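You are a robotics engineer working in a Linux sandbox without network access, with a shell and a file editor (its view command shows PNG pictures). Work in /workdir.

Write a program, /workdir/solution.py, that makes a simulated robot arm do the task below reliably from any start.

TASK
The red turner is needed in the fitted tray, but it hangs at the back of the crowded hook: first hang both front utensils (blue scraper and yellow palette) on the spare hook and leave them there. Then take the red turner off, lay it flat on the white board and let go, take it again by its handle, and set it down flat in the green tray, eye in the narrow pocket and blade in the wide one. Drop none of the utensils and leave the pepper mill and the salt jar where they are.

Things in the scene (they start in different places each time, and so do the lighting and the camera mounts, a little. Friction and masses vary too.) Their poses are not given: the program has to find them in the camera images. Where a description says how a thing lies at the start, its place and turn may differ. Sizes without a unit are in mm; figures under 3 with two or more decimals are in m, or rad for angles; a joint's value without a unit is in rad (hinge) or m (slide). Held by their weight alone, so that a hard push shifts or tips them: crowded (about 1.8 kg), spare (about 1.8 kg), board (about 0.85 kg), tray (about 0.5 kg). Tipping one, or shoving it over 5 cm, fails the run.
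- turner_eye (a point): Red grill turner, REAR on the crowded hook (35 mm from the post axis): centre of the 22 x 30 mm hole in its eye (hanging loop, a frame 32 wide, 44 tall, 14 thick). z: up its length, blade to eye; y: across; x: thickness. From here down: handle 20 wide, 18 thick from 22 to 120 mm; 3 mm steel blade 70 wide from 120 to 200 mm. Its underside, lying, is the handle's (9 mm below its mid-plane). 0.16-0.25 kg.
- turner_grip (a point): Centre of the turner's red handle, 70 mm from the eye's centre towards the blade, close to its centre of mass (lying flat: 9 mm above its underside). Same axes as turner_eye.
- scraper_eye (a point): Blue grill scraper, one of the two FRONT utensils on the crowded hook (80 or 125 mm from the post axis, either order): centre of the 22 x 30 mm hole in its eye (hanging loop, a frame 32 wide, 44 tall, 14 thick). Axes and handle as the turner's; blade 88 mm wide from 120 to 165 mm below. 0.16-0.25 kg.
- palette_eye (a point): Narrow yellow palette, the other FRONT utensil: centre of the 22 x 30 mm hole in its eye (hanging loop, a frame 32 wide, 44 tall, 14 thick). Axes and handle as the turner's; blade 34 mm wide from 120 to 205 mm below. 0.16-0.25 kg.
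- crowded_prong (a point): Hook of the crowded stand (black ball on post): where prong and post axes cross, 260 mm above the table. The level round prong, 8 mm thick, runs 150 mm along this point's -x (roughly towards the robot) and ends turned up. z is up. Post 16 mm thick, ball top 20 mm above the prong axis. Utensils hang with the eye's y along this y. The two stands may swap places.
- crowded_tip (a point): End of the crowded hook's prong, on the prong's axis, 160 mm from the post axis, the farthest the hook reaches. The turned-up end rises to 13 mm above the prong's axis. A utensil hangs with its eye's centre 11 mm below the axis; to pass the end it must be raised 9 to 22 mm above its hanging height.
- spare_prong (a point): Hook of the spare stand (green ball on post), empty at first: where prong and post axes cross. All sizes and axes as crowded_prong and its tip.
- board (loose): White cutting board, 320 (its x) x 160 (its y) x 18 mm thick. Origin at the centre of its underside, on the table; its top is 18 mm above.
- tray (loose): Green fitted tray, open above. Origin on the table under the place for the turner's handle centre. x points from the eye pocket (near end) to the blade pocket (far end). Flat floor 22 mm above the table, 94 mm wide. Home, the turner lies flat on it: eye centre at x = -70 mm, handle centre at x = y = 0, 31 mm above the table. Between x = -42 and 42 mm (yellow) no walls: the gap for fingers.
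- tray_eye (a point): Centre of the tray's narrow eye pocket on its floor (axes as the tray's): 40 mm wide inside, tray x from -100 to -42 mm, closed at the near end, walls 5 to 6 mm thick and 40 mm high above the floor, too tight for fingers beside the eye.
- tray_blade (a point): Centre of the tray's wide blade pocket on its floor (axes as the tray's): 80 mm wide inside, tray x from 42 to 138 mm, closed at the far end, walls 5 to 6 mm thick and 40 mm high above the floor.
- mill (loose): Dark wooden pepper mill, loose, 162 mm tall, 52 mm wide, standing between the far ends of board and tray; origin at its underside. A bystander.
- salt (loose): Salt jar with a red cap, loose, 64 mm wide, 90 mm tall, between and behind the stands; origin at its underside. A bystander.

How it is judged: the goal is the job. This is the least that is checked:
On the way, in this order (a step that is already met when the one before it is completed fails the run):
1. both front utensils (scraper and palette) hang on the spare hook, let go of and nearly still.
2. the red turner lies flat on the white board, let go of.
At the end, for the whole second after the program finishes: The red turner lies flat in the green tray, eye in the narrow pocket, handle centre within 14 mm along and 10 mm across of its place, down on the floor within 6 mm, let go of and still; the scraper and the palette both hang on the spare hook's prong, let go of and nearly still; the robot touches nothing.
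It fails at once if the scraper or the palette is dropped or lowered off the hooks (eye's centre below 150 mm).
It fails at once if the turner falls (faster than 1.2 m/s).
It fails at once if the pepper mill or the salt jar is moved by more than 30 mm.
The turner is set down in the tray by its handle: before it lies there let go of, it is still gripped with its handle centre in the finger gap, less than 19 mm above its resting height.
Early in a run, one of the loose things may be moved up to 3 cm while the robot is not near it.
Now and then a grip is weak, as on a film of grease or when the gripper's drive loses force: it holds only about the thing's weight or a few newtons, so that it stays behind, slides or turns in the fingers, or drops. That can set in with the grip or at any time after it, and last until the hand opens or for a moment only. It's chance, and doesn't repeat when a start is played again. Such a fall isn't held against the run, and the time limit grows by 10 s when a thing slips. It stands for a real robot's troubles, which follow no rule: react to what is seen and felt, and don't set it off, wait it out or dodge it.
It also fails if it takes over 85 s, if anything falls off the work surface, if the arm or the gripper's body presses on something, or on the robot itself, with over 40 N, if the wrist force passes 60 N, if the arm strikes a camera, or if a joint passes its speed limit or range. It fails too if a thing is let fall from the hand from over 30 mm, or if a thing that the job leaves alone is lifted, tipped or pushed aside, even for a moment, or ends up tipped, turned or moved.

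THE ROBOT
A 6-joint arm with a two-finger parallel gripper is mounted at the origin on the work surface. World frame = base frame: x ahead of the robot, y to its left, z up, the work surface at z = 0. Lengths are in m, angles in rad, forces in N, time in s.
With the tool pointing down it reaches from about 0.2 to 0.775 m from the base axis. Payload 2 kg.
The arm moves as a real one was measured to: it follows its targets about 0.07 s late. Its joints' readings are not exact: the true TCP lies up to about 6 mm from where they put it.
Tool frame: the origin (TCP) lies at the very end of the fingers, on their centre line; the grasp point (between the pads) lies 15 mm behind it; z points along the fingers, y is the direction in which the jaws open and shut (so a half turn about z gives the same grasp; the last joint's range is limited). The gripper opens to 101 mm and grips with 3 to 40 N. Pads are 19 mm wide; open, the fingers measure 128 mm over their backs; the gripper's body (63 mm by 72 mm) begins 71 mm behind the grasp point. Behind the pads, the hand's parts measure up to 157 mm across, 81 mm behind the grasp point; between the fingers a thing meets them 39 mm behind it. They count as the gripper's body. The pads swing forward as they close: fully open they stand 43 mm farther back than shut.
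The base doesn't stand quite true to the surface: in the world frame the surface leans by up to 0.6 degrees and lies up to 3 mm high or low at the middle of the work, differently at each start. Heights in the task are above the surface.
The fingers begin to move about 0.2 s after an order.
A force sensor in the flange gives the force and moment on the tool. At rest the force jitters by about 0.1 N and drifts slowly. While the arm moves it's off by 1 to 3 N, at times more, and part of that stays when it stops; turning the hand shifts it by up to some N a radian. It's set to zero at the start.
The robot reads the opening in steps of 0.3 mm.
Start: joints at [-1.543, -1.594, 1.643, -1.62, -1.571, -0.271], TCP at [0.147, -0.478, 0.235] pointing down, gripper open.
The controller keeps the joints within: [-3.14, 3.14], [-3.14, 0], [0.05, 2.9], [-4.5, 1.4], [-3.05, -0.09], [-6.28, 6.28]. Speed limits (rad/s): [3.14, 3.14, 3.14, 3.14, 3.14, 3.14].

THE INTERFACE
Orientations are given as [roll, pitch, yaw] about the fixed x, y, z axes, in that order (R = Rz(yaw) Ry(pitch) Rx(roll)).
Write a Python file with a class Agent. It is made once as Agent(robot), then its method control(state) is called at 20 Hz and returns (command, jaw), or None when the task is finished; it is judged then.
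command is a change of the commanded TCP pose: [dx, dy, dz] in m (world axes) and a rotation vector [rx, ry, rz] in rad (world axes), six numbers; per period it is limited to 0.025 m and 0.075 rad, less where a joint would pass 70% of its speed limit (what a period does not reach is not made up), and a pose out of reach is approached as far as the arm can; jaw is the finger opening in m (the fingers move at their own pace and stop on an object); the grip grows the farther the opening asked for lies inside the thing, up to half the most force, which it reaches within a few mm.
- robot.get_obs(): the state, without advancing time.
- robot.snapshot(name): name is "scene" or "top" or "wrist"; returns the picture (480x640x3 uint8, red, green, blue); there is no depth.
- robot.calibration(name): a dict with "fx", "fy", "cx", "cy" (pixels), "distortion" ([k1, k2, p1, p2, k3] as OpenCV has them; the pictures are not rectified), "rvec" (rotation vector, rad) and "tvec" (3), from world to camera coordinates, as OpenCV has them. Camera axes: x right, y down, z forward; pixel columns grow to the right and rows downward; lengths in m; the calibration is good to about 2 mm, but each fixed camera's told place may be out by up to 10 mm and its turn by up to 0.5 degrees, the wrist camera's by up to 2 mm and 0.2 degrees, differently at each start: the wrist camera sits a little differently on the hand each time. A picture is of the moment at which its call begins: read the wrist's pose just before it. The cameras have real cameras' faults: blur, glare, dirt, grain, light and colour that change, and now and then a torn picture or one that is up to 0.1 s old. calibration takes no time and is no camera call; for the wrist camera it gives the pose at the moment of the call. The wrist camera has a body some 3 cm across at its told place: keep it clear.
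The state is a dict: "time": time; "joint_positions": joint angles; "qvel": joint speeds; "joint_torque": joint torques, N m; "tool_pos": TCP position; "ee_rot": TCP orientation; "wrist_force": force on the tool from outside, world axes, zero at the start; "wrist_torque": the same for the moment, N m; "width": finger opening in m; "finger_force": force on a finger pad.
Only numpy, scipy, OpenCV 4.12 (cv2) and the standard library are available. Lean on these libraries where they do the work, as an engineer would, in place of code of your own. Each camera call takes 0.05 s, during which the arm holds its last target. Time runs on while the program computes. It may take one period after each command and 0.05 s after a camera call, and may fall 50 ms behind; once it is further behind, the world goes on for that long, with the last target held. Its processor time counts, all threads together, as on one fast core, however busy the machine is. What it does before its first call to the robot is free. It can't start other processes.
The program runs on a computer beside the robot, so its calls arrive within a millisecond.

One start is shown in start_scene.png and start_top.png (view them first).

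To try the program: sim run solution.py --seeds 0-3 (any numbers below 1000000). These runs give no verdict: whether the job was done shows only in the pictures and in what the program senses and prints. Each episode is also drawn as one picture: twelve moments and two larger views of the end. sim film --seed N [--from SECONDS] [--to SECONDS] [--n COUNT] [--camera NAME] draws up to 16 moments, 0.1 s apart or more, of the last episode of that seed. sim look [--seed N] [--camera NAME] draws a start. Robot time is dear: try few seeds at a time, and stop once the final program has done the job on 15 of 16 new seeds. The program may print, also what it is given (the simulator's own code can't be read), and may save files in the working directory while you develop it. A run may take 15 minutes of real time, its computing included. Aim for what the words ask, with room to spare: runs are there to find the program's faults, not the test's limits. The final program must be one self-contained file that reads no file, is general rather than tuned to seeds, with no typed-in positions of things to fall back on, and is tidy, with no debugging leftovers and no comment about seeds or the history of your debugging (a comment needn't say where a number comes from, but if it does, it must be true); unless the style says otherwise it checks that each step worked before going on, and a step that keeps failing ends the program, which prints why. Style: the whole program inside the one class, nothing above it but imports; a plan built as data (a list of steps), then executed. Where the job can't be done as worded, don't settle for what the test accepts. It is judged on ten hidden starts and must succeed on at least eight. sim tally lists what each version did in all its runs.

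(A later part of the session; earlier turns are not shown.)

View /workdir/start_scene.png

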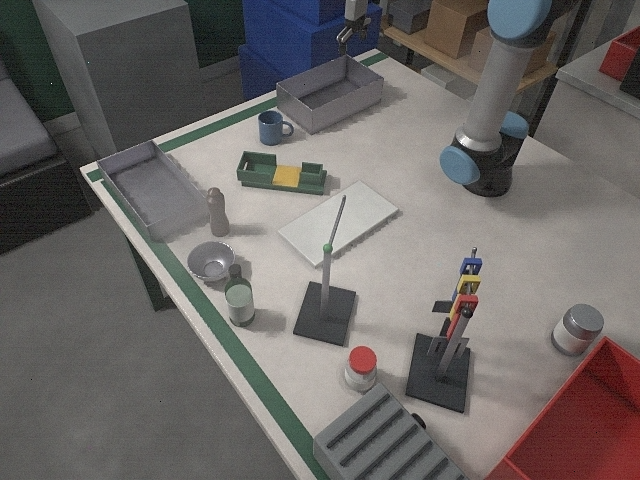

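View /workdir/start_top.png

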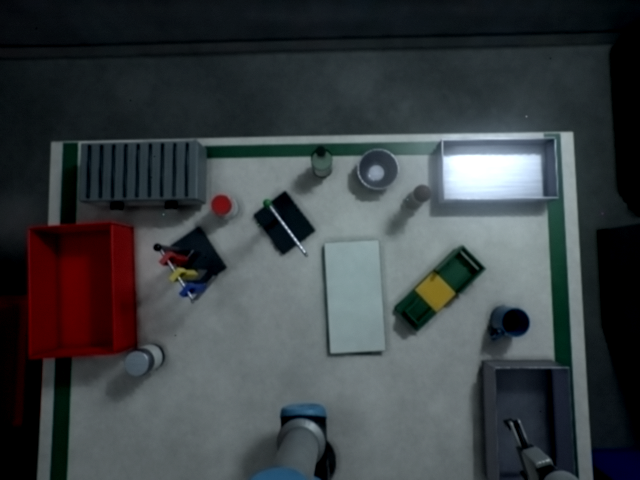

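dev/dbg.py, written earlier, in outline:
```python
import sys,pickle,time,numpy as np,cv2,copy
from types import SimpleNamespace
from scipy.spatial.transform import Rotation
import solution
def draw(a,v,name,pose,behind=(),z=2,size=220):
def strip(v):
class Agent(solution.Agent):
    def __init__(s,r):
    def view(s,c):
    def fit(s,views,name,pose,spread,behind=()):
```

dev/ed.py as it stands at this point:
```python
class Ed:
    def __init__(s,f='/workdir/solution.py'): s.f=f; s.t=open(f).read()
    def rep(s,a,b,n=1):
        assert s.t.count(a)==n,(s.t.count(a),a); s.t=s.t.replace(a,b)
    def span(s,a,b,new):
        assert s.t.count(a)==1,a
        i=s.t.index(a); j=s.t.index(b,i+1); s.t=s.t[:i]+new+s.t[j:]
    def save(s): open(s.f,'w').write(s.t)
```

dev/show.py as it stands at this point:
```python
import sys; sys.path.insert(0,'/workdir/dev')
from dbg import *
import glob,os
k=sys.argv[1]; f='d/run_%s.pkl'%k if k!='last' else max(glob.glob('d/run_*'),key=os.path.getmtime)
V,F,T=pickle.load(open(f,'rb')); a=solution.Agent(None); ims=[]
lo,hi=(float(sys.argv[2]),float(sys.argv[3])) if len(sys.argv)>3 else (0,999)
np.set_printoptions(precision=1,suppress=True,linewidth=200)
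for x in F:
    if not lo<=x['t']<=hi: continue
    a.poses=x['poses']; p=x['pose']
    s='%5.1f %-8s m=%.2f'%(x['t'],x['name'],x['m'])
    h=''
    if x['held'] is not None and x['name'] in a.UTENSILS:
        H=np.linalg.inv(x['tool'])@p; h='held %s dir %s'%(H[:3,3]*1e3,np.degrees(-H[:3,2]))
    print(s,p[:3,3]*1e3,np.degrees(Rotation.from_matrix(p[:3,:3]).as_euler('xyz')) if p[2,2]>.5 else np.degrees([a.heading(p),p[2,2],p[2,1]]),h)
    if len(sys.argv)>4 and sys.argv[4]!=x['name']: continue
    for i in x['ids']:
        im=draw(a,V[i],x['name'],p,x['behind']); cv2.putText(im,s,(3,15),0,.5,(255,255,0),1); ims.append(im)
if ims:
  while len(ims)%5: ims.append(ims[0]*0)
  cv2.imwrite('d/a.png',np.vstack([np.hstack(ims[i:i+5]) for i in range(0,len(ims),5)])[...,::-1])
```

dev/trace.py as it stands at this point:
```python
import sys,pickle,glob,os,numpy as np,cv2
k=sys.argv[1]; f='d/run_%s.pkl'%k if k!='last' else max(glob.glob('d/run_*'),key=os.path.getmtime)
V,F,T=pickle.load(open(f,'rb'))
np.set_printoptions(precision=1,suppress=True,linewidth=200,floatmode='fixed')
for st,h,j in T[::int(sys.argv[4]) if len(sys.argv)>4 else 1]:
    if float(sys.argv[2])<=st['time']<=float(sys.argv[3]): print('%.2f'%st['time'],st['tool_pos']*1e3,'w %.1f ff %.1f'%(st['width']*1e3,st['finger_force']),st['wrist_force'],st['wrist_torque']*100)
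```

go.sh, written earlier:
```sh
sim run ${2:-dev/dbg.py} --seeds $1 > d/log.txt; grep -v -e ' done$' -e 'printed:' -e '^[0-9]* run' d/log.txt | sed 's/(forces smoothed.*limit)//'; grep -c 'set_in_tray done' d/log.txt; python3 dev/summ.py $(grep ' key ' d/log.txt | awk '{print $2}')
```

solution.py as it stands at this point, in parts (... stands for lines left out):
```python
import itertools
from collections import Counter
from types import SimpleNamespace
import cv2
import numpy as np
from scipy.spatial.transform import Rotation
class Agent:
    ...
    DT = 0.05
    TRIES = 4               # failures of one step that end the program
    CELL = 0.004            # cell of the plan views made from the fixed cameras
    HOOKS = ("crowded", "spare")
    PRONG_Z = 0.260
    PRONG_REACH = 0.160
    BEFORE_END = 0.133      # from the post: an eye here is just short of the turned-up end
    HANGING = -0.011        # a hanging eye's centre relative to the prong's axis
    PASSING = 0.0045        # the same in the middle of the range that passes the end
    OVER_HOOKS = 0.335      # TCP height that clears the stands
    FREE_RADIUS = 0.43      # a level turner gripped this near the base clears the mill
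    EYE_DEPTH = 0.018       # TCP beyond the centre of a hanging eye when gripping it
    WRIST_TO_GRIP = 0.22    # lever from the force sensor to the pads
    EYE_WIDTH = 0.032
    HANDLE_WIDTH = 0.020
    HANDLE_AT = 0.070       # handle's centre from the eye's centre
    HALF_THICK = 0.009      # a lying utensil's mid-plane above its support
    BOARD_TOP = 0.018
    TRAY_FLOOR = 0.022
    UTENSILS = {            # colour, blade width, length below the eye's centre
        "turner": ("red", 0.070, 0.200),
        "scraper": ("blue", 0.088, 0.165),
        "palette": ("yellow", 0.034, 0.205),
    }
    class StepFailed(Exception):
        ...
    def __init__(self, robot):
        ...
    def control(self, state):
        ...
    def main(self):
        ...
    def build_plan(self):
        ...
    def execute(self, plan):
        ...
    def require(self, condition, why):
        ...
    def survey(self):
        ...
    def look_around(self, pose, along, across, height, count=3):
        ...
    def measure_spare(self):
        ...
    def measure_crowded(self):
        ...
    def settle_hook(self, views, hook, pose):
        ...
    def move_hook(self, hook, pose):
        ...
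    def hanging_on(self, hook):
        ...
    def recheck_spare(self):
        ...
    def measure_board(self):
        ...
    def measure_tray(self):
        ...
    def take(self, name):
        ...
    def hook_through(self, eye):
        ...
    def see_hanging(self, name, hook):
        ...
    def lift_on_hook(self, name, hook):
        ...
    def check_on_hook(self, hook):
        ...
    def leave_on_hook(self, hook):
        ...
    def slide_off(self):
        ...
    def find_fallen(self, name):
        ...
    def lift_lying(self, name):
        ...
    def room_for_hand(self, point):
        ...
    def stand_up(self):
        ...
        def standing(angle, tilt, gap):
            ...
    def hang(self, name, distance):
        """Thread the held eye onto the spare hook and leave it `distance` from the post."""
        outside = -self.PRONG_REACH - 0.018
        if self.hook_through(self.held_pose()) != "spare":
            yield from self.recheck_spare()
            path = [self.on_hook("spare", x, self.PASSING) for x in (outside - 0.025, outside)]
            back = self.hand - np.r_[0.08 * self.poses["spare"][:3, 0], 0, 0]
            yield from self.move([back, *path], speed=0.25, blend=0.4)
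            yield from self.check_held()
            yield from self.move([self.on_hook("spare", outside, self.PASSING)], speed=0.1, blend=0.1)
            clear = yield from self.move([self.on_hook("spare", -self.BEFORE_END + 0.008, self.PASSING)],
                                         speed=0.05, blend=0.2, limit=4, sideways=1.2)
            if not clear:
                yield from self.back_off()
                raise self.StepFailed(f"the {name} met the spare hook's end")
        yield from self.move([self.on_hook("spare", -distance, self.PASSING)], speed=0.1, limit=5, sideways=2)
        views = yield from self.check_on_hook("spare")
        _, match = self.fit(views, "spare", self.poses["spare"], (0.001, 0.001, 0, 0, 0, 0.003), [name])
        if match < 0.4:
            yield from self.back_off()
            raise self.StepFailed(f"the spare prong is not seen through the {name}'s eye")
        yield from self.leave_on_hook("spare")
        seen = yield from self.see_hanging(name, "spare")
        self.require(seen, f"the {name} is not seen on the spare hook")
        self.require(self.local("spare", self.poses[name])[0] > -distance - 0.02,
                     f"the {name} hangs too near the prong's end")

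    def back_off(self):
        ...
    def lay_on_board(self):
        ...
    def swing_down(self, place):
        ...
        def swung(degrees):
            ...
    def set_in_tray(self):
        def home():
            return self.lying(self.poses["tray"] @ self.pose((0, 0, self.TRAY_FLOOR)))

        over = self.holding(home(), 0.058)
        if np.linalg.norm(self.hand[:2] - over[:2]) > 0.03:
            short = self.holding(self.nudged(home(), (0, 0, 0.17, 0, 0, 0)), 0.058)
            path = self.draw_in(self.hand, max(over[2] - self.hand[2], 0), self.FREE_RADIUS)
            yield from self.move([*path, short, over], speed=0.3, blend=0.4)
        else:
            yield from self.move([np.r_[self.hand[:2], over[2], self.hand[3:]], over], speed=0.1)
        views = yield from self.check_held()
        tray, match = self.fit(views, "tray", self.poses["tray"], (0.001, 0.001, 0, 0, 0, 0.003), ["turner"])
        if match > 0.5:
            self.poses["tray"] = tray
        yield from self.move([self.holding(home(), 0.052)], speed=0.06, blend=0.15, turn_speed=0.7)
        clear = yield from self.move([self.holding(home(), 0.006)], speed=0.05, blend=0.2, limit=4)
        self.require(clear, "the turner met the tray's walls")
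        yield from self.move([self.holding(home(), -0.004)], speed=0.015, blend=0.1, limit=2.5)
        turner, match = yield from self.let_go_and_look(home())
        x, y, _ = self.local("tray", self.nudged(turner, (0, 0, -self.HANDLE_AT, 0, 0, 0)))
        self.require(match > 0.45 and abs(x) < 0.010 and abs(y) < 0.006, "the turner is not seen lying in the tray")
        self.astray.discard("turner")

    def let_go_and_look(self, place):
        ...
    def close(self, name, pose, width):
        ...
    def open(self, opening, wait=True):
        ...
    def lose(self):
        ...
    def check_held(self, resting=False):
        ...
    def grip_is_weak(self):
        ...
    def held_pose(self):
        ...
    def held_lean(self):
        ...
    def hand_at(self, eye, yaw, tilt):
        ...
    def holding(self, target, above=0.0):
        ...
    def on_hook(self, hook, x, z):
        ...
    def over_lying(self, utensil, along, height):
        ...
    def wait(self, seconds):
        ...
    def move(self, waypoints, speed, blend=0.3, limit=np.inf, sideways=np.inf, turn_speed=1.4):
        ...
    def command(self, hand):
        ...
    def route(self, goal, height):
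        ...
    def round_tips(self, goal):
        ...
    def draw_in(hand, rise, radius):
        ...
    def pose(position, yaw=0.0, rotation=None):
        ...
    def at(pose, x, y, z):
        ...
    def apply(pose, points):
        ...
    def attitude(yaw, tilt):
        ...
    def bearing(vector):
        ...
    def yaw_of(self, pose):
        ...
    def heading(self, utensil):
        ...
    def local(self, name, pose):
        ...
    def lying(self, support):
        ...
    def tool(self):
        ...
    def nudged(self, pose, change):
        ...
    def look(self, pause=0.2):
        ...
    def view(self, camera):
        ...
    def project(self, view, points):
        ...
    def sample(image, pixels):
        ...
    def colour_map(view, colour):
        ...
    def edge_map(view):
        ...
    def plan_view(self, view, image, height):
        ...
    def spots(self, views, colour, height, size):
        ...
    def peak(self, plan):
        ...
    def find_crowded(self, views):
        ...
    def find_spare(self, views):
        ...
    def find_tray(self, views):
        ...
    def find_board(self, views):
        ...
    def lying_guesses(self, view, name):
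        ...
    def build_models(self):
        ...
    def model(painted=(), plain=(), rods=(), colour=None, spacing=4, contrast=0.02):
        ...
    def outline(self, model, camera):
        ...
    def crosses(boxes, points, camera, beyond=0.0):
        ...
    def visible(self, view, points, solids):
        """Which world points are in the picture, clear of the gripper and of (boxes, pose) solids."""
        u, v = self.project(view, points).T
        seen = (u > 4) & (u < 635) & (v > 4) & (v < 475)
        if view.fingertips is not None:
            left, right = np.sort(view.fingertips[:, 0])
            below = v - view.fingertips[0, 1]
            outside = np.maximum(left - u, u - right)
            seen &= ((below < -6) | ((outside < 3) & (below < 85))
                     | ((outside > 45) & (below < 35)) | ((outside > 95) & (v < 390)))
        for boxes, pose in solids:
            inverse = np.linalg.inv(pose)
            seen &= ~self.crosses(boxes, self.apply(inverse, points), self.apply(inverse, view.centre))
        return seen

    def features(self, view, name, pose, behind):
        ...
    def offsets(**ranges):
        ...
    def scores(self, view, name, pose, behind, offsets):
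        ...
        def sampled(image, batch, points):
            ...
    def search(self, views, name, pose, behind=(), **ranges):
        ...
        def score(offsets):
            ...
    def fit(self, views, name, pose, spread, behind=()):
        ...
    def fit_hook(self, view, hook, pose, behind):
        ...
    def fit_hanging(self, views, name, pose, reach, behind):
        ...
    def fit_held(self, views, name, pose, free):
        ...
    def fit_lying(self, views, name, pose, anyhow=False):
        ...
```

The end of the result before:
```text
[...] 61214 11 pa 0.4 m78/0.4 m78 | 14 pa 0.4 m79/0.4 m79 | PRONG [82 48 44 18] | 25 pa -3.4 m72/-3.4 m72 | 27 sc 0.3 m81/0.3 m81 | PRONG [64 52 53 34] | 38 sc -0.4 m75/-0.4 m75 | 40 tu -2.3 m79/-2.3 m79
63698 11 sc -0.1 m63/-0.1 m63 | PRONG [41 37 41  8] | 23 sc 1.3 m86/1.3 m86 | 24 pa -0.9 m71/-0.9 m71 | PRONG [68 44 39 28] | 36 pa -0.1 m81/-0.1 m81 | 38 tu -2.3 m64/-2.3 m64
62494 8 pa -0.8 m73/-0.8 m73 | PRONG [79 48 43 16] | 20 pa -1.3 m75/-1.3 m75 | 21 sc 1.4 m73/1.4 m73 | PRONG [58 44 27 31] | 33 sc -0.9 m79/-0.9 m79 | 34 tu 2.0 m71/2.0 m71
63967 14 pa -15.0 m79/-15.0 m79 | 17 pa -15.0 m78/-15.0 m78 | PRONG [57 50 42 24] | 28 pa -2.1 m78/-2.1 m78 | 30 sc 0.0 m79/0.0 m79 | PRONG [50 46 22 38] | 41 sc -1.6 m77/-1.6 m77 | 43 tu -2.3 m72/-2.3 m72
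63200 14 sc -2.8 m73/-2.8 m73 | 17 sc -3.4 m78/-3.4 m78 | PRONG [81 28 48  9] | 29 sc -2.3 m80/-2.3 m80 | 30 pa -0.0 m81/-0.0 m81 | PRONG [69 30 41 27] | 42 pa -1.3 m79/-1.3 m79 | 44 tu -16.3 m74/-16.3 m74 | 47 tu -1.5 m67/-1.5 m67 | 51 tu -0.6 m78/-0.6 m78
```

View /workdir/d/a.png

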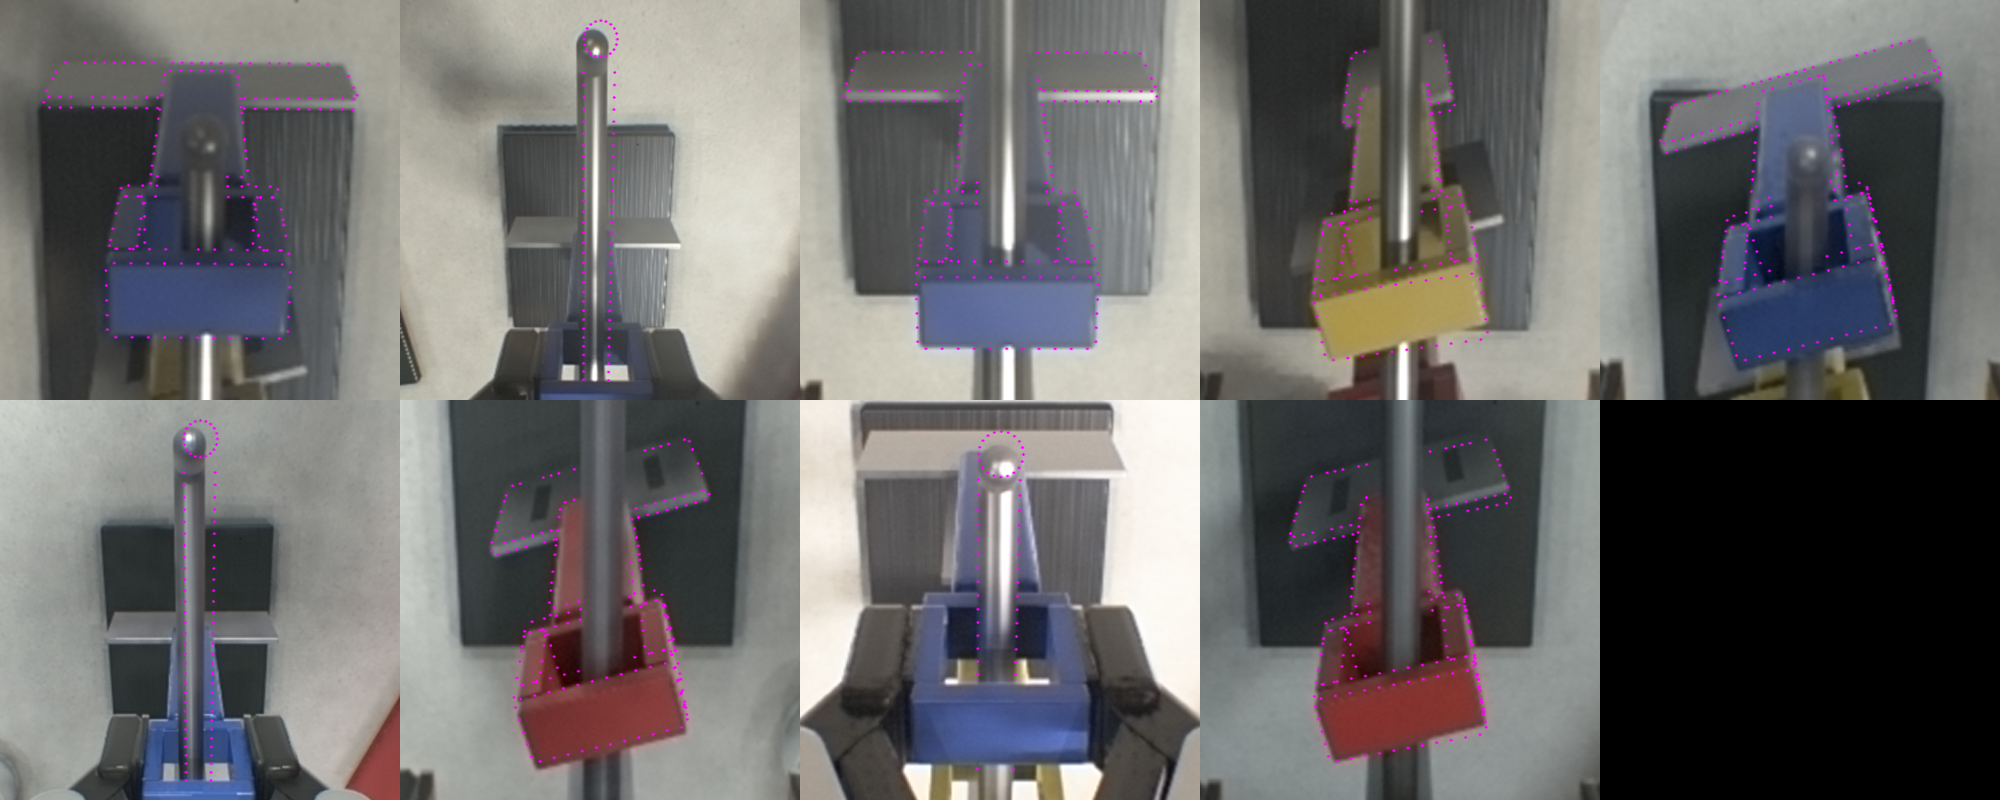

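```bash
cd /workdir; cat > dev/tprong.py <<'E'
import sys; sys.path.insert(0,'/workdir/dev')
from dbg import *
np.set_printoptions(precision=1,suppress=True,linewidth=200)
a=solution.Agent(None)
for k in sys.argv[1:]:
    V,F,T=pickle.load(open(f'd/run_{k}.pkl','rb')); o=[]
    for x in F:
        a.poses=x['poses']; v=V[x['ids'][0]]
        if x['name']!='spare': continue
        if len(x['ids'])==3: three=x['pose']
        elif x['held'] is not None and v.tool[2,3]>.3: side=x['pose']; sy=a.local('spare',v.tool)[1]
        elif x['held'] is not None:
            p,m=a.fit_hook(v,'spare',side,x['behind'])
            for i in range(2): p,m=a.fit([v],'spare',p,(.003,.003,0,0,0,.02),x['behind'])
            d=lambda q:(a.at(np.linalg.inv(p)@q,-.16,0,0)+(.16,0,0))[:2]*1e3
            print(k,'m%.2f'%m,'three',d(three),'side',d(side),'%.2f'%sy)
E
python3 dev/tprong.py 64150 61214 63698 62494 63967 63200
```

```text
64150 m0.71 three [-1. -0.] side [-2.3  1.5] -0.12
64150 m0.78 three [-0.9 -0.9] side [-2.3  0.7] -0.12
61214 m0.79 three [-0.5 -0.2] side [2.  1.2] 0.12
61214 m0.83 three [ 0.2 -1.4] side [2.8 0. ] 0.12
63698 m0.95 three [-0.3 -0.4] side [-2.5  1.7] -0.12
63698 m0.85 three [-0.8 -1.4] side [-3.1  0.8] -0.12
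62494 m0.88 three [-1.1  0.1] side [1.5 1.4] 0.12
62494 m0.87 three [-0.5 -0.9] side [2.1 0.4] 0.12
63967 m0.89 three [-1.2 -0.5] side [-2.4  1.2] -0.12
63967 m0.50 three [ 1.3 -1.5] side [-0.2  0.2] -0.12
63200 m0.77 three [-1.2 -0.2] side [2.1 0.9] 0.12
63200 m0.87 three [-1.4 -1.1] side [ 1.9 -0. ] 0.12
```

```bash
cd /workdir; python3 - <<'E'
import sys; sys.path.insert(0,'dev')
from ed import Ed
e=Ed()
e.rep('''self.fit(views, "spare", self.poses["spare"], (0.001, 0.001, 0, 0, 0, 0.003), [name])''','''self.fit_hook(views[0], "spare", self.poses["spare"], [name])''')
e.save()
E
bash dev/go.sh 2,4,6,8
```

```text
seed 2: ran (65.85 s, 0.8 s of it while the program computed)
  peaks : {'wrist_N': 12.68, 'joint_speed': 0.56}
    key 64150
     12.1 s  take scraper failed: the scraper is slipping in the fingers
seed 4: ran (63.69 s, 0.94 s of it while the program computed)
  peaks : {'wrist_N': 8.7, 'joint_speed': 0.55}
    key 63698
      4.9 s  measure_spare failed: the spare hook is not recognised
seed 6: ran (63.18 s, 1.03 s of it while the program computed)
  peaks : {'wrist_N': 16.96, 'joint_speed': 0.54}
    key 63549
      5.0 s  measure_spare failed: the views of the spare hook differ
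seed 8: ran (60.79 s, 0.69 s of it while the program computed)
  peaks : {'wrist_N': 13.07, 'joint_speed': 0.54}
    key 62922
seed 2 drawn, picture: /workdir/pics/film_31_2.png
seed 4 drawn, picture: /workdir/pics/film_31_4.png
seed 6 drawn, picture: /workdir/pics/film_31_6.png
seed 8 drawn, picture: /workdir/pics/film_31_8.png
4
64150 sp76(z259) sp89 sp84 sp62 cr66(z258) cr78 cr72 cr69 sc78 sc50[-18] sc67[-11] sc67 sc66[-18] sc69[-17] sc73[-18] sc68[-18] sp78 sc70[-18] sc72[-18] sp77 sc71 pa57 pa72[-18] pa76[-17] pa78[-17] pa71[-18] sp77 pa78[-17] pa73[-17] sp78 pa59 tu76(z247) tu75[-18] tu75[-18] tu74[-18] tu71[-18] bo88 tu70[-16] tu78(z20) tr61(z-7) tu75(z20) tu76[-4] tu75[-4] tu75[-5] tr50 tu76(z22)
63698 sp57(z258) sp0 sp86(z258) sp90 sp93 sp90 cr70(z257) cr69 cr76 cr78 sc64 sc72[-18] sc72[-18] sc80[-19] sp87 sc71[-18] sc86[-19] sp93 sc81 pa74 pa84[-18] pa84[-18] pa82[-18] pa80[-18] sp77 pa86[-18] pa88[-18] sp89 pa84 tu82(z246) tu86[-18] tu81[-18] tu80[-18] tu82[-18] bo94 tu68[-18] tu90(z26) tr65(z-1) tu84(z26) tu84[-4] tu83[-3] tu74[-1] tr70 tu80(z29)
63549 sp83(z263) sp73 sp82(z262) sp88 sp92 sp77 cr67(z260) cr69 cr72 cr71 sc70 sc71[-18] sc63[-17] sc70[-16] sp82 sc81[-17] sc74[-16] sp86 sc76 pa77 pa76[-18] pa81[-18] pa75[-18] pa79[-18] sp80 pa77[-18] pa81[-18] sp57 pa86 tu72(z249) tu73[-18] tu77[-17] tu69[-18] tu72[-19] bo67 tu60[-18] tu67[-12] tu81(z28) tr63(z0) tu81(z28) tu76[-4] tu78[-4] tu72[-2] tr62 tu77(z29)
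62922 sp76(z257) sp89 sp85 sp58 cr68(z256) cr72 cr69 cr71 pa79 pa83[-18] pa81[-17] pa84[-18] sp69 pa85[-17] pa82[-17] sp91 pa80 sc74 sc83[-18] sc85[-18] sc84[-18] sc76[-18] sp66 sc81[-18] sc79[-18] sp68 sc82 tu73(z245) tu79[-18] tu82[-18] tu83[-18] tu66[-16] bo89 tu76[-17] tu82(z22) tr69(z-3) tu76(z21) tu83[-4] tu84[-6] tu74[-5] tr63 tu80(z27)
```

```bash
cd /workdir; python3 dev/show.py 64150 8 15.5 | cut -c1-130; cp d/a.png d/b.png; python3 dev/trace.py 64150 9.8 11.6 2; python3 dev/show.py 63549 40 62 turner| grep turner | cut -c1-130; python3 dev/trace.py 63549 44 49.3 3
```

View /workdir/d/b.png

View /workdir/d/a.png

```text
  8.7 scraper  m=0.79 [569.3  77.5 246.7] [ 0.7  0.  47.4] 
 10.3 scraper  m=0.51 [571.4  80.7 246.7] [ 0.2  1.6 48.1] held [ -3.8   0.7 -17.8] dir [ 1.6  0.2 57.3]
 11.2 scraper  m=0.68 [570.   76.1 255.4] [ 0.2 -0.9 31.4] held [ -3.6   0.6 -11.3] dir [ 0.7  0.2 57.3]
 12.7 scraper  m=0.67 [565.2  74.  246.7] [ 1.9  0.2 31.3] 
 14.3 scraper  m=0.67 [565.   74.9 246.7] [ 0.5 -0.  31.1] held [ -0.3   1.1 -17.7] dir [ 0.   0.5 57.3]
 15.1 scraper  m=0.70 [565.6  73.2 261.5] [ 0.3 -0.  32.1] held [ -0.3   0.8 -17.2] dir [-0.1  0.3 57.3]
9.81 [569.3  77.5 228.7] w 58.1 ff 0.0 [-1.7 -1.2  0.6] [0.6 0.2 3.6]
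9.91 [569.3  77.4 228.7] w 58.1 ff 0.0 [-1.8 -1.5  0.6] [1.6 1.2 2.1]
10.01 [569.3  77.4 228.7] w 46.6 ff 0.0 [-1.7 -1.4  0.3] [0.7 0.3 2.1]
10.11 [569.3  77.4 228.7] w 33.8 ff 0.0 [-1.8 -1.3  0.3] [0.8 0.3 3.3]
10.21 [569.4  77.4 228.9] w 31.6 ff 20.5 [-2.0 -1.5  1.9] [-2.1  0.3  3.4]
10.46 [569.4  77.4 228.9] w 31.6 ff 20.4 [-1.6 -1.4  1.2] [ 1.1 -9.3  4.3]
10.56 [569.0  77.2 229.6] w 31.6 ff 20.1 [-1.9 -1.5 -2.7] [ 4.3 -0.9  5.0]
10.66 [568.7  76.5 232.8] w 31.6 ff 20.1 [-0.9 -0.7 -3.0] [-1.5  1.8  2.1]
10.76 [568.3  75.6 236.7] w 31.6 ff 20.1 [-1.9 -1.6 -3.2] [-2.8  2.6  5.7]
10.86 [567.9  74.7 240.5] w 31.6 ff 20.1 [-2.8 -1.6 -2.2] [-5.5  4.7  3.7]
10.96 [567.7  74.1 243.5] w 31.6 ff 20.1 [-1.9 -2.2 -2.3] [-5.8  7.0  3.1]
11.06 [567.5  73.9 244.1] w 31.6 ff 20.1 [-2.2 -2.0 -2.8] [-3.4  5.5  3.5]
11.16 [567.5  73.9 244.1] w 31.6 ff 20.1 [-2.2 -1.8 -2.7] [-2.9  6.1  5.2]
11.41 [567.5  73.9 244.0] w 31.6 ff 20.1 [-2.2 -1.9 -2.3] [-3.1  5.1  4.6]
11.51 [567.6  73.9 242.6] w 31.6 ff 20.1 [-2.1 -2.0 -2.2] [-3.6  6.3  5.1]
 41.2 turner   m=0.69 [528.1  41.9 265.3] [ 0.2 -0.1 35.3] held [  0.1   1.  -17.8] dir [ 0.2  0.2 57.3]
 43.7 turner   m=0.73 [ 337.6 -122.4  289.3] [0.2 0.4 4.9] held [  0.1   1.  -19.4] dir [ 0.4  0.2 57.3]
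 45.0 turner   m=0.61 [ 443.5 -120.4  229.2] [  0.1 -34.7   5.3] held [  0.1   1.2 -18.4] dir [ 0.5  0.1 57.3]
 45.0 turner   m=0.68 [ 449.9 -119.7  226. ] [  0.1 -34.1   5.5] held [ -3.3   1.3 -12.1] dir [ 1.1  0.2 57.3]
 49.1 turner   m=0.81 [ 365.3 -129.6   28.2] [ 5.2 -0.1  0. ] 
 53.5 turner   m=0.81 [ 365.1 -129.8   28.4] [ 5.3 -0.1  0. ] 
 55.3 turner   m=0.76 [ 365.  -128.8   28.5] [ 5.2 -1.   0.5] held [70.2  1.2 -4.2] dir [-57.3  -0.1  -1. ]
 56.1 turner   m=0.79 [ 364.6 -128.6   43.1] [ 5.2 -1.1  0.6] held [70.2  1.2 -4.2] dir [-57.3  -0.1  -1.2]
 58.4 turner   m=0.72 [ 528.1 -318.    86.4] [-59.6   0.6  -0.8] held [70.   1.4 -1.6] dir [-57.3  -0.6  -0.6]
 61.7 turner   m=0.78 [ 527.6 -318.6   29.4] [-58.4  -0.   -0.1] 
44.06 [ 344.7 -123.3  266.8] w 31.6 ff 20.1 [ 1.8 -8.0 -1.5] [-22.9  24.6 -21.8]
44.21 [ 367.7 -122.6  255.6] w 31.6 ff 20.1 [ 2.1 -8.1 -1.0] [-20.5  37.3 -24.6]
44.36 [ 394.7 -122.0  242.7] w 31.6 ff 20.1 [ 1.2 -8.4 -1.3] [-20.3  71.4 -26.6]
44.51 [ 421.8 -121.4  229.8] w 31.6 ff 20.1 [ 0.8 -7.6 -0.2] [-18.1 105.6 -28.8]
44.66 [ 445.7 -120.8  218.0] w 31.6 ff 20.1 [ 2.7 -7.5 -0.6] [-13.1 125.3 -31.4]
44.81 [ 453.8 -120.5  214.0] w 31.6 ff 20.1 [ 2.2 -7.9  0.3] [-13.2 140.0 -29.9]
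44.96 [ 454.3 -120.6  214.2] w 31.6 ff 20.1 [ 2.2 -8.2  0.7] [-14.3 143.7 -32.1]
45.26 [ 453.9 -120.7  212.7] w 31.6 ff 20.1 [ 3.2 -8.2  2.2] [-10.9 122.3 -33.3]
45.41 [ 450.3 -121.0  200.0] w 31.6 ff 20.1 [ 3.1 -7.5  0.8] [-10.2 140.1 -31.7]
45.56 [ 444.7 -121.6  181.4] w 31.6 ff 20.1 [ 2.3 -7.8  1.6] [-11.0 152.9 -36.1]
45.71 [ 436.0 -122.2  164.3] w 31.6 ff 20.2 [ 2.5 -6.3  1.5] [ -7.9 168.2 -30.7]
45.86 [ 423.6 -123.8  149.5] w 31.6 ff 20.6 [ 1.1 -7.1  4.2] [ 19.5  64.3 -11.1]
46.01 [ 411.3 -125.0  135.3] w 31.6 ff 20.7 [ 1.4 -7.6  5.8] [ 10.2  61.9 -22.9]
46.16 [ 399.2 -126.0  120.1] w 31.6 ff 20.8 [ 1.8 -7.1  4.5] [  5.8  58.7 -20.3]
46.31 [ 388.2 -126.9  104.0] w 31.6 ff 20.7 [ 1.4 -8.0  3.2] [ -1.3  52.6 -23.5]
46.46 [ 378.7 -127.8   87.0] w 31.6 ff 20.5 [ 2.2 -8.3  3.0] [ -6.7  41.9 -27.9]
46.61 [ 370.8 -128.5   69.2] w 31.6 ff 20.4 [ 1.2 -7.7  2.2] [ -6.9  29.3 -24.7]
46.76 [ 364.6 -129.1   50.8] w 31.6 ff 20.4 [ 1.8 -9.0  1.3] [-15.0  13.2 -28.0]
46.91 [ 360.4 -129.5   32.2] w 31.6 ff 20.3 [ 2.4 -8.7 -0.2] [-16.9  -6.1 -22.8]
47.06 [ 358.7 -129.5   21.0] w 31.6 ff 20.2 [ 1.9 -8.2 -0.4] [-20.3 -20.6 -22.8]
47.21 [ 358.5 -129.6   19.6] w 31.6 ff 20.1 [ 1.4 -7.9 -0.1] [-12.0 -15.2 -18.0]
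47.36 [ 358.5 -129.7   18.3] w 31.6 ff 20.1 [ 1.7 -7.9  0.1] [-13.9 -15.2 -19.4]
47.51 [ 358.5 -129.7   17.0] w 31.6 ff 20.1 [ 1.6 -7.6  0.4] [-14.9 -15.1 -22.0]
47.66 [ 358.5 -129.7   15.7] w 31.6 ff 25.2 [-1.8 -6.5 12.0] [ 72.3  94.7 -16.4]
47.81 [ 358.5 -129.7   15.8] w 31.6 ff 22.0 [-0.3 -7.2  5.2] [ 27.5  52.4 -19.1]
47.96 [ 358.5 -129.7   15.7] w 36.7 ff 0.0 [ 2.0 -8.3  1.1] [-21.5  -6.4 -23.5]
48.11 [ 358.5 -129.7   15.7] w 55.5 ff 0.0 [ 2.2 -8.3  1.1] [-22.2  -5.3 -23.2]
48.26 [ 358.2 -129.5   18.9] w 58.1 ff 0.0 [ 1.4 -8.1 -1.1] [-23.6  -3.0 -21.4]
48.41 [ 360.7 -129.3   43.1] w 58.1 ff 0.0 [ 0.3 -7.4 -1.3] [-25.5  12.1 -21.3]
48.56 [ 379.8 -127.6   71.2] w 58.1 ff 0.0 [ 1.1 -8.1  0.0] [-26.1   6.7 -19.1]
48.71 [ 408.5 -124.4   93.5] w 58.1 ff 0.0 [ 1.7 -8.4  0.2] [-26.0 -11.0 -21.4]
48.86 [ 426.3 -122.5  106.7] w 58.1 ff 0.0 [ 2.7 -7.9  0.1] [-24.2 -19.1 -21.2]
49.01 [ 428.0 -122.1  108.0] w 58.1 ff 0.0 [ 2.4 -7.9 -1.1] [-27.7  -6.3 -22.6]
```

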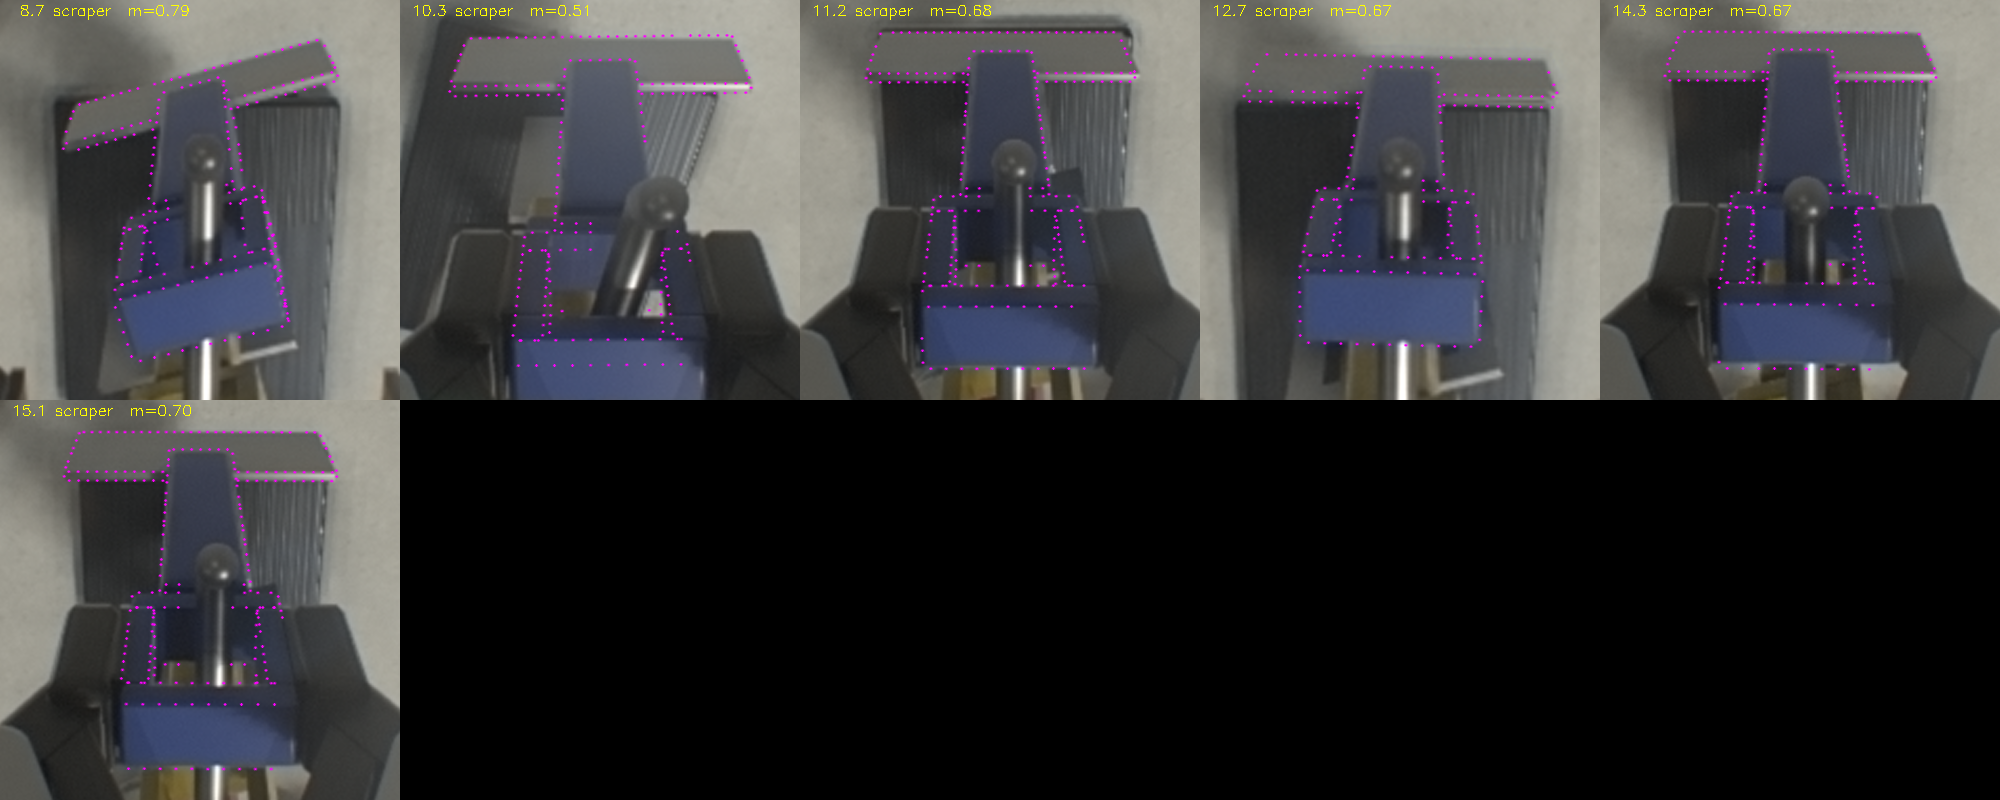

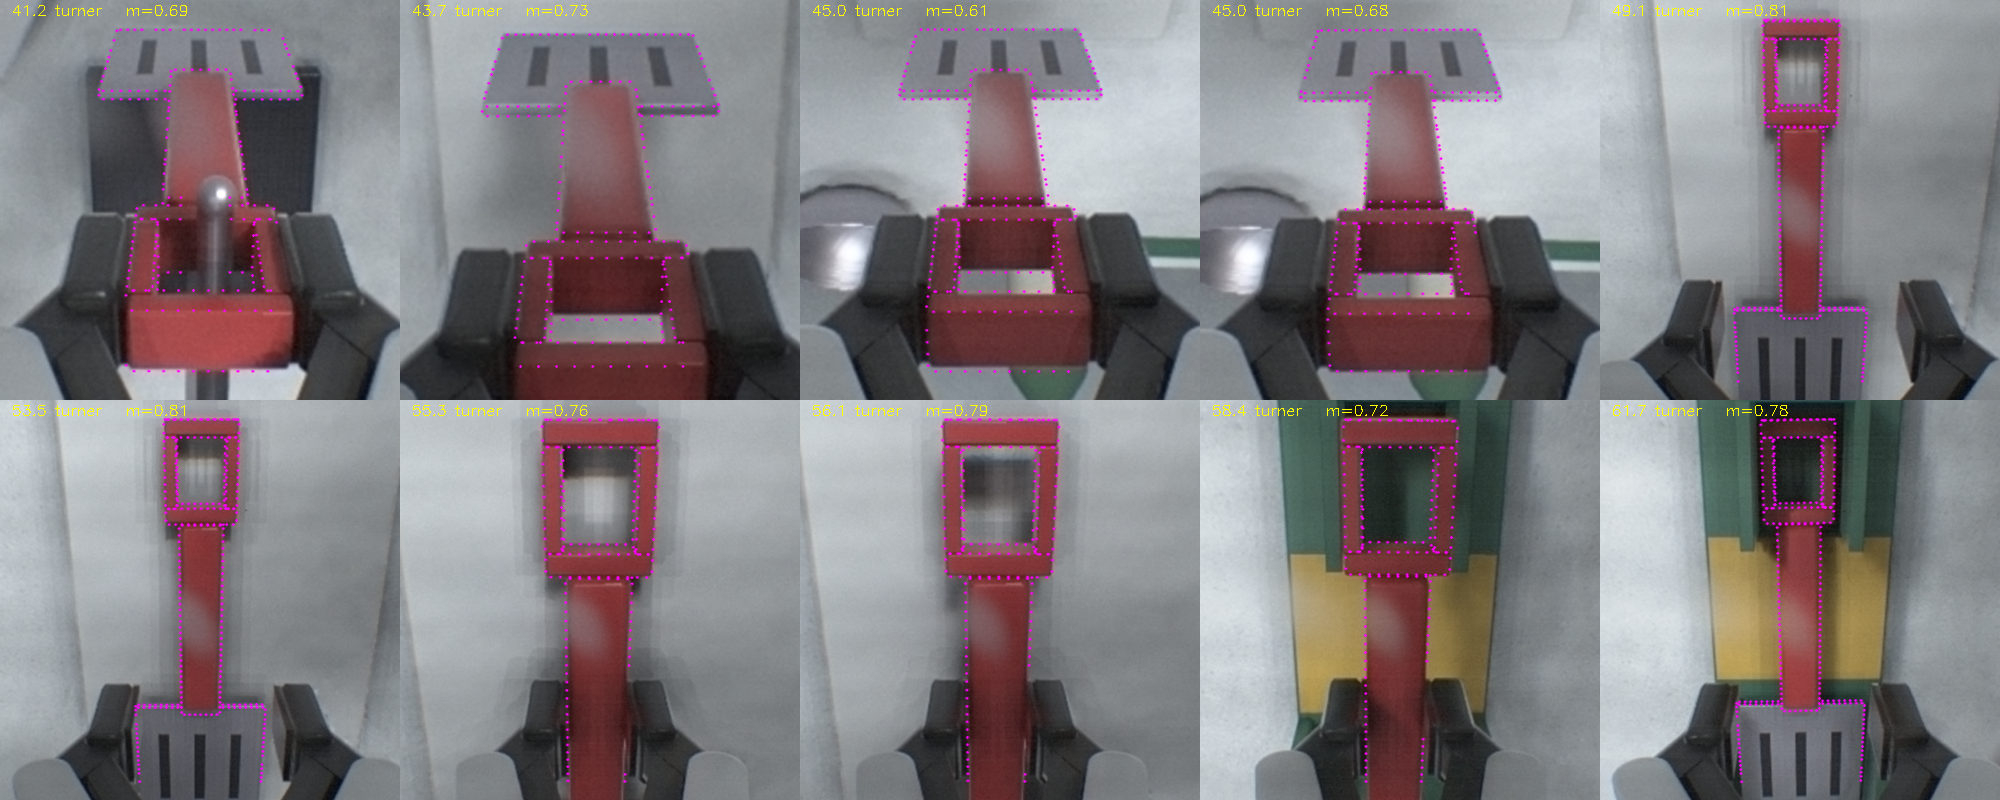

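```bash
cd /workdir; python3 - <<'E'
import sys; sys.path.insert(0,'dev')
from ed import Ed
e=Ed()
e.rep('((outside < 3) & (below < 85))','((outside < 3) & (below < 112) & (v < 400))')
e.rep('self.holding(home(), -0.004)], speed=0.015','self.holding(home(), -0.006)], speed=0.013')
e.save()
E
cat > dev/theld.py <<'E'
import sys; sys.path.insert(0,'/workdir/dev')
from dbg import *
a=solution.Agent(None)
for k in sys.argv[1:]:
    V,F,T=pickle.load(open(f'd/run_{k}.pkl','rb')); o=[]; held=None; last=None
    for x in F:
        a.poses=x['poses']; v=V[x['ids'][0]]
        if x['held'] is None: held=None
        elif x['name'] in a.UTENSILS and x['ids']!=last:
            last=x['ids']; resting=held is None
            if resting: held=x['held']; o.append('|')
            p=x['tool']@held; hanging=p[2,2]>.7
            p,m=a.fit_held([v],x['name'],p,'z' if hanging!=resting else 'x'); held=np.linalg.inv(x['tool'])@p
            o.append('%d[%.1f,%.1f]'%(m*100,held[0,3]*1e3,held[2,3]*1e3))
    print(k,' '.join(o))
E
python3 dev/theld.py 64150 63698 63549 62922
```

```text
64150 | 48[-3.8,-17.8] 69[-3.6,-11.3] | 66[-0.3,-17.7] 69[-0.3,-17.2] 73[-0.3,-17.9] 68[-0.3,-18.0] 70[-0.3,-17.5] 72[-0.3,-17.9] | 72[0.9,-17.8] 76[0.9,-17.3] 77[0.8,-17.4] 72[0.8,-17.7] 77[0.8,-17.3] 74[0.8,-17.0] | 75[0.1,-17.8] 75[0.1,-17.8] 74[0.1,-17.9] 65[0.1,-15.9] 69[0.1,-16.3] | 78[69.2,-4.3] 74[69.2,-4.4] 76[69.3,-4.0]
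63698 | 71[-2.3,-17.8] 68[-2.3,-17.9] 81[-2.3,-19.1] 75[-2.3,-18.2] 85[-2.3,-18.9] | 80[-2.3,-17.8] 77[-2.3,-18.2] 76[-2.3,-18.2] 77[-2.3,-18.9] 84[-2.4,-19.0] 84[-2.4,-18.4] | 83[-0.6,-17.8] 78[-0.6,-17.9] 76[-0.6,-17.7] 77[-0.5,-16.0] 66[-0.6,-17.3] | 80[70.0,-4.1] 86[70.0,-3.5] 74[70.0,-1.2]
63549 | 68[0.0,-17.8] 63[0.0,-17.8] 71[0.0,-17.6] 82[0.0,-17.8] 77[0.0,-17.5] | 73[0.2,-17.8] 80[0.2,-17.7] 74[0.2,-17.9] 79[0.2,-17.7] 77[0.2,-17.9] 81[0.2,-17.9] | 73[0.1,-17.8] 77[0.1,-17.4] 71[0.1,-17.8] 70[0.1,-19.4] 58[0.1,-18.4] | 76[70.2,-4.2] 76[70.2,-4.5] 68[70.2,-2.1]
62922 | 82[-0.4,-17.9] 82[-0.4,-17.6] 81[-0.4,-18.3] 81[-0.4,-17.5] 83[-0.4,-17.6] | 83[-1.2,-17.9] 80[-1.2,-16.4] 80[-1.2,-17.8] 75[-1.2,-17.8] 77[-1.2,-17.7] 76[-1.2,-17.6] | 75[-1.1,-17.9] 79[-1.1,-17.7] 80[-1.1,-16.3] 68[-1.1,-16.0] 76[-1.1,-16.6] | 82[69.7,-4.1] 86[69.8,-5.6] 76[69.8,-4.3]
```

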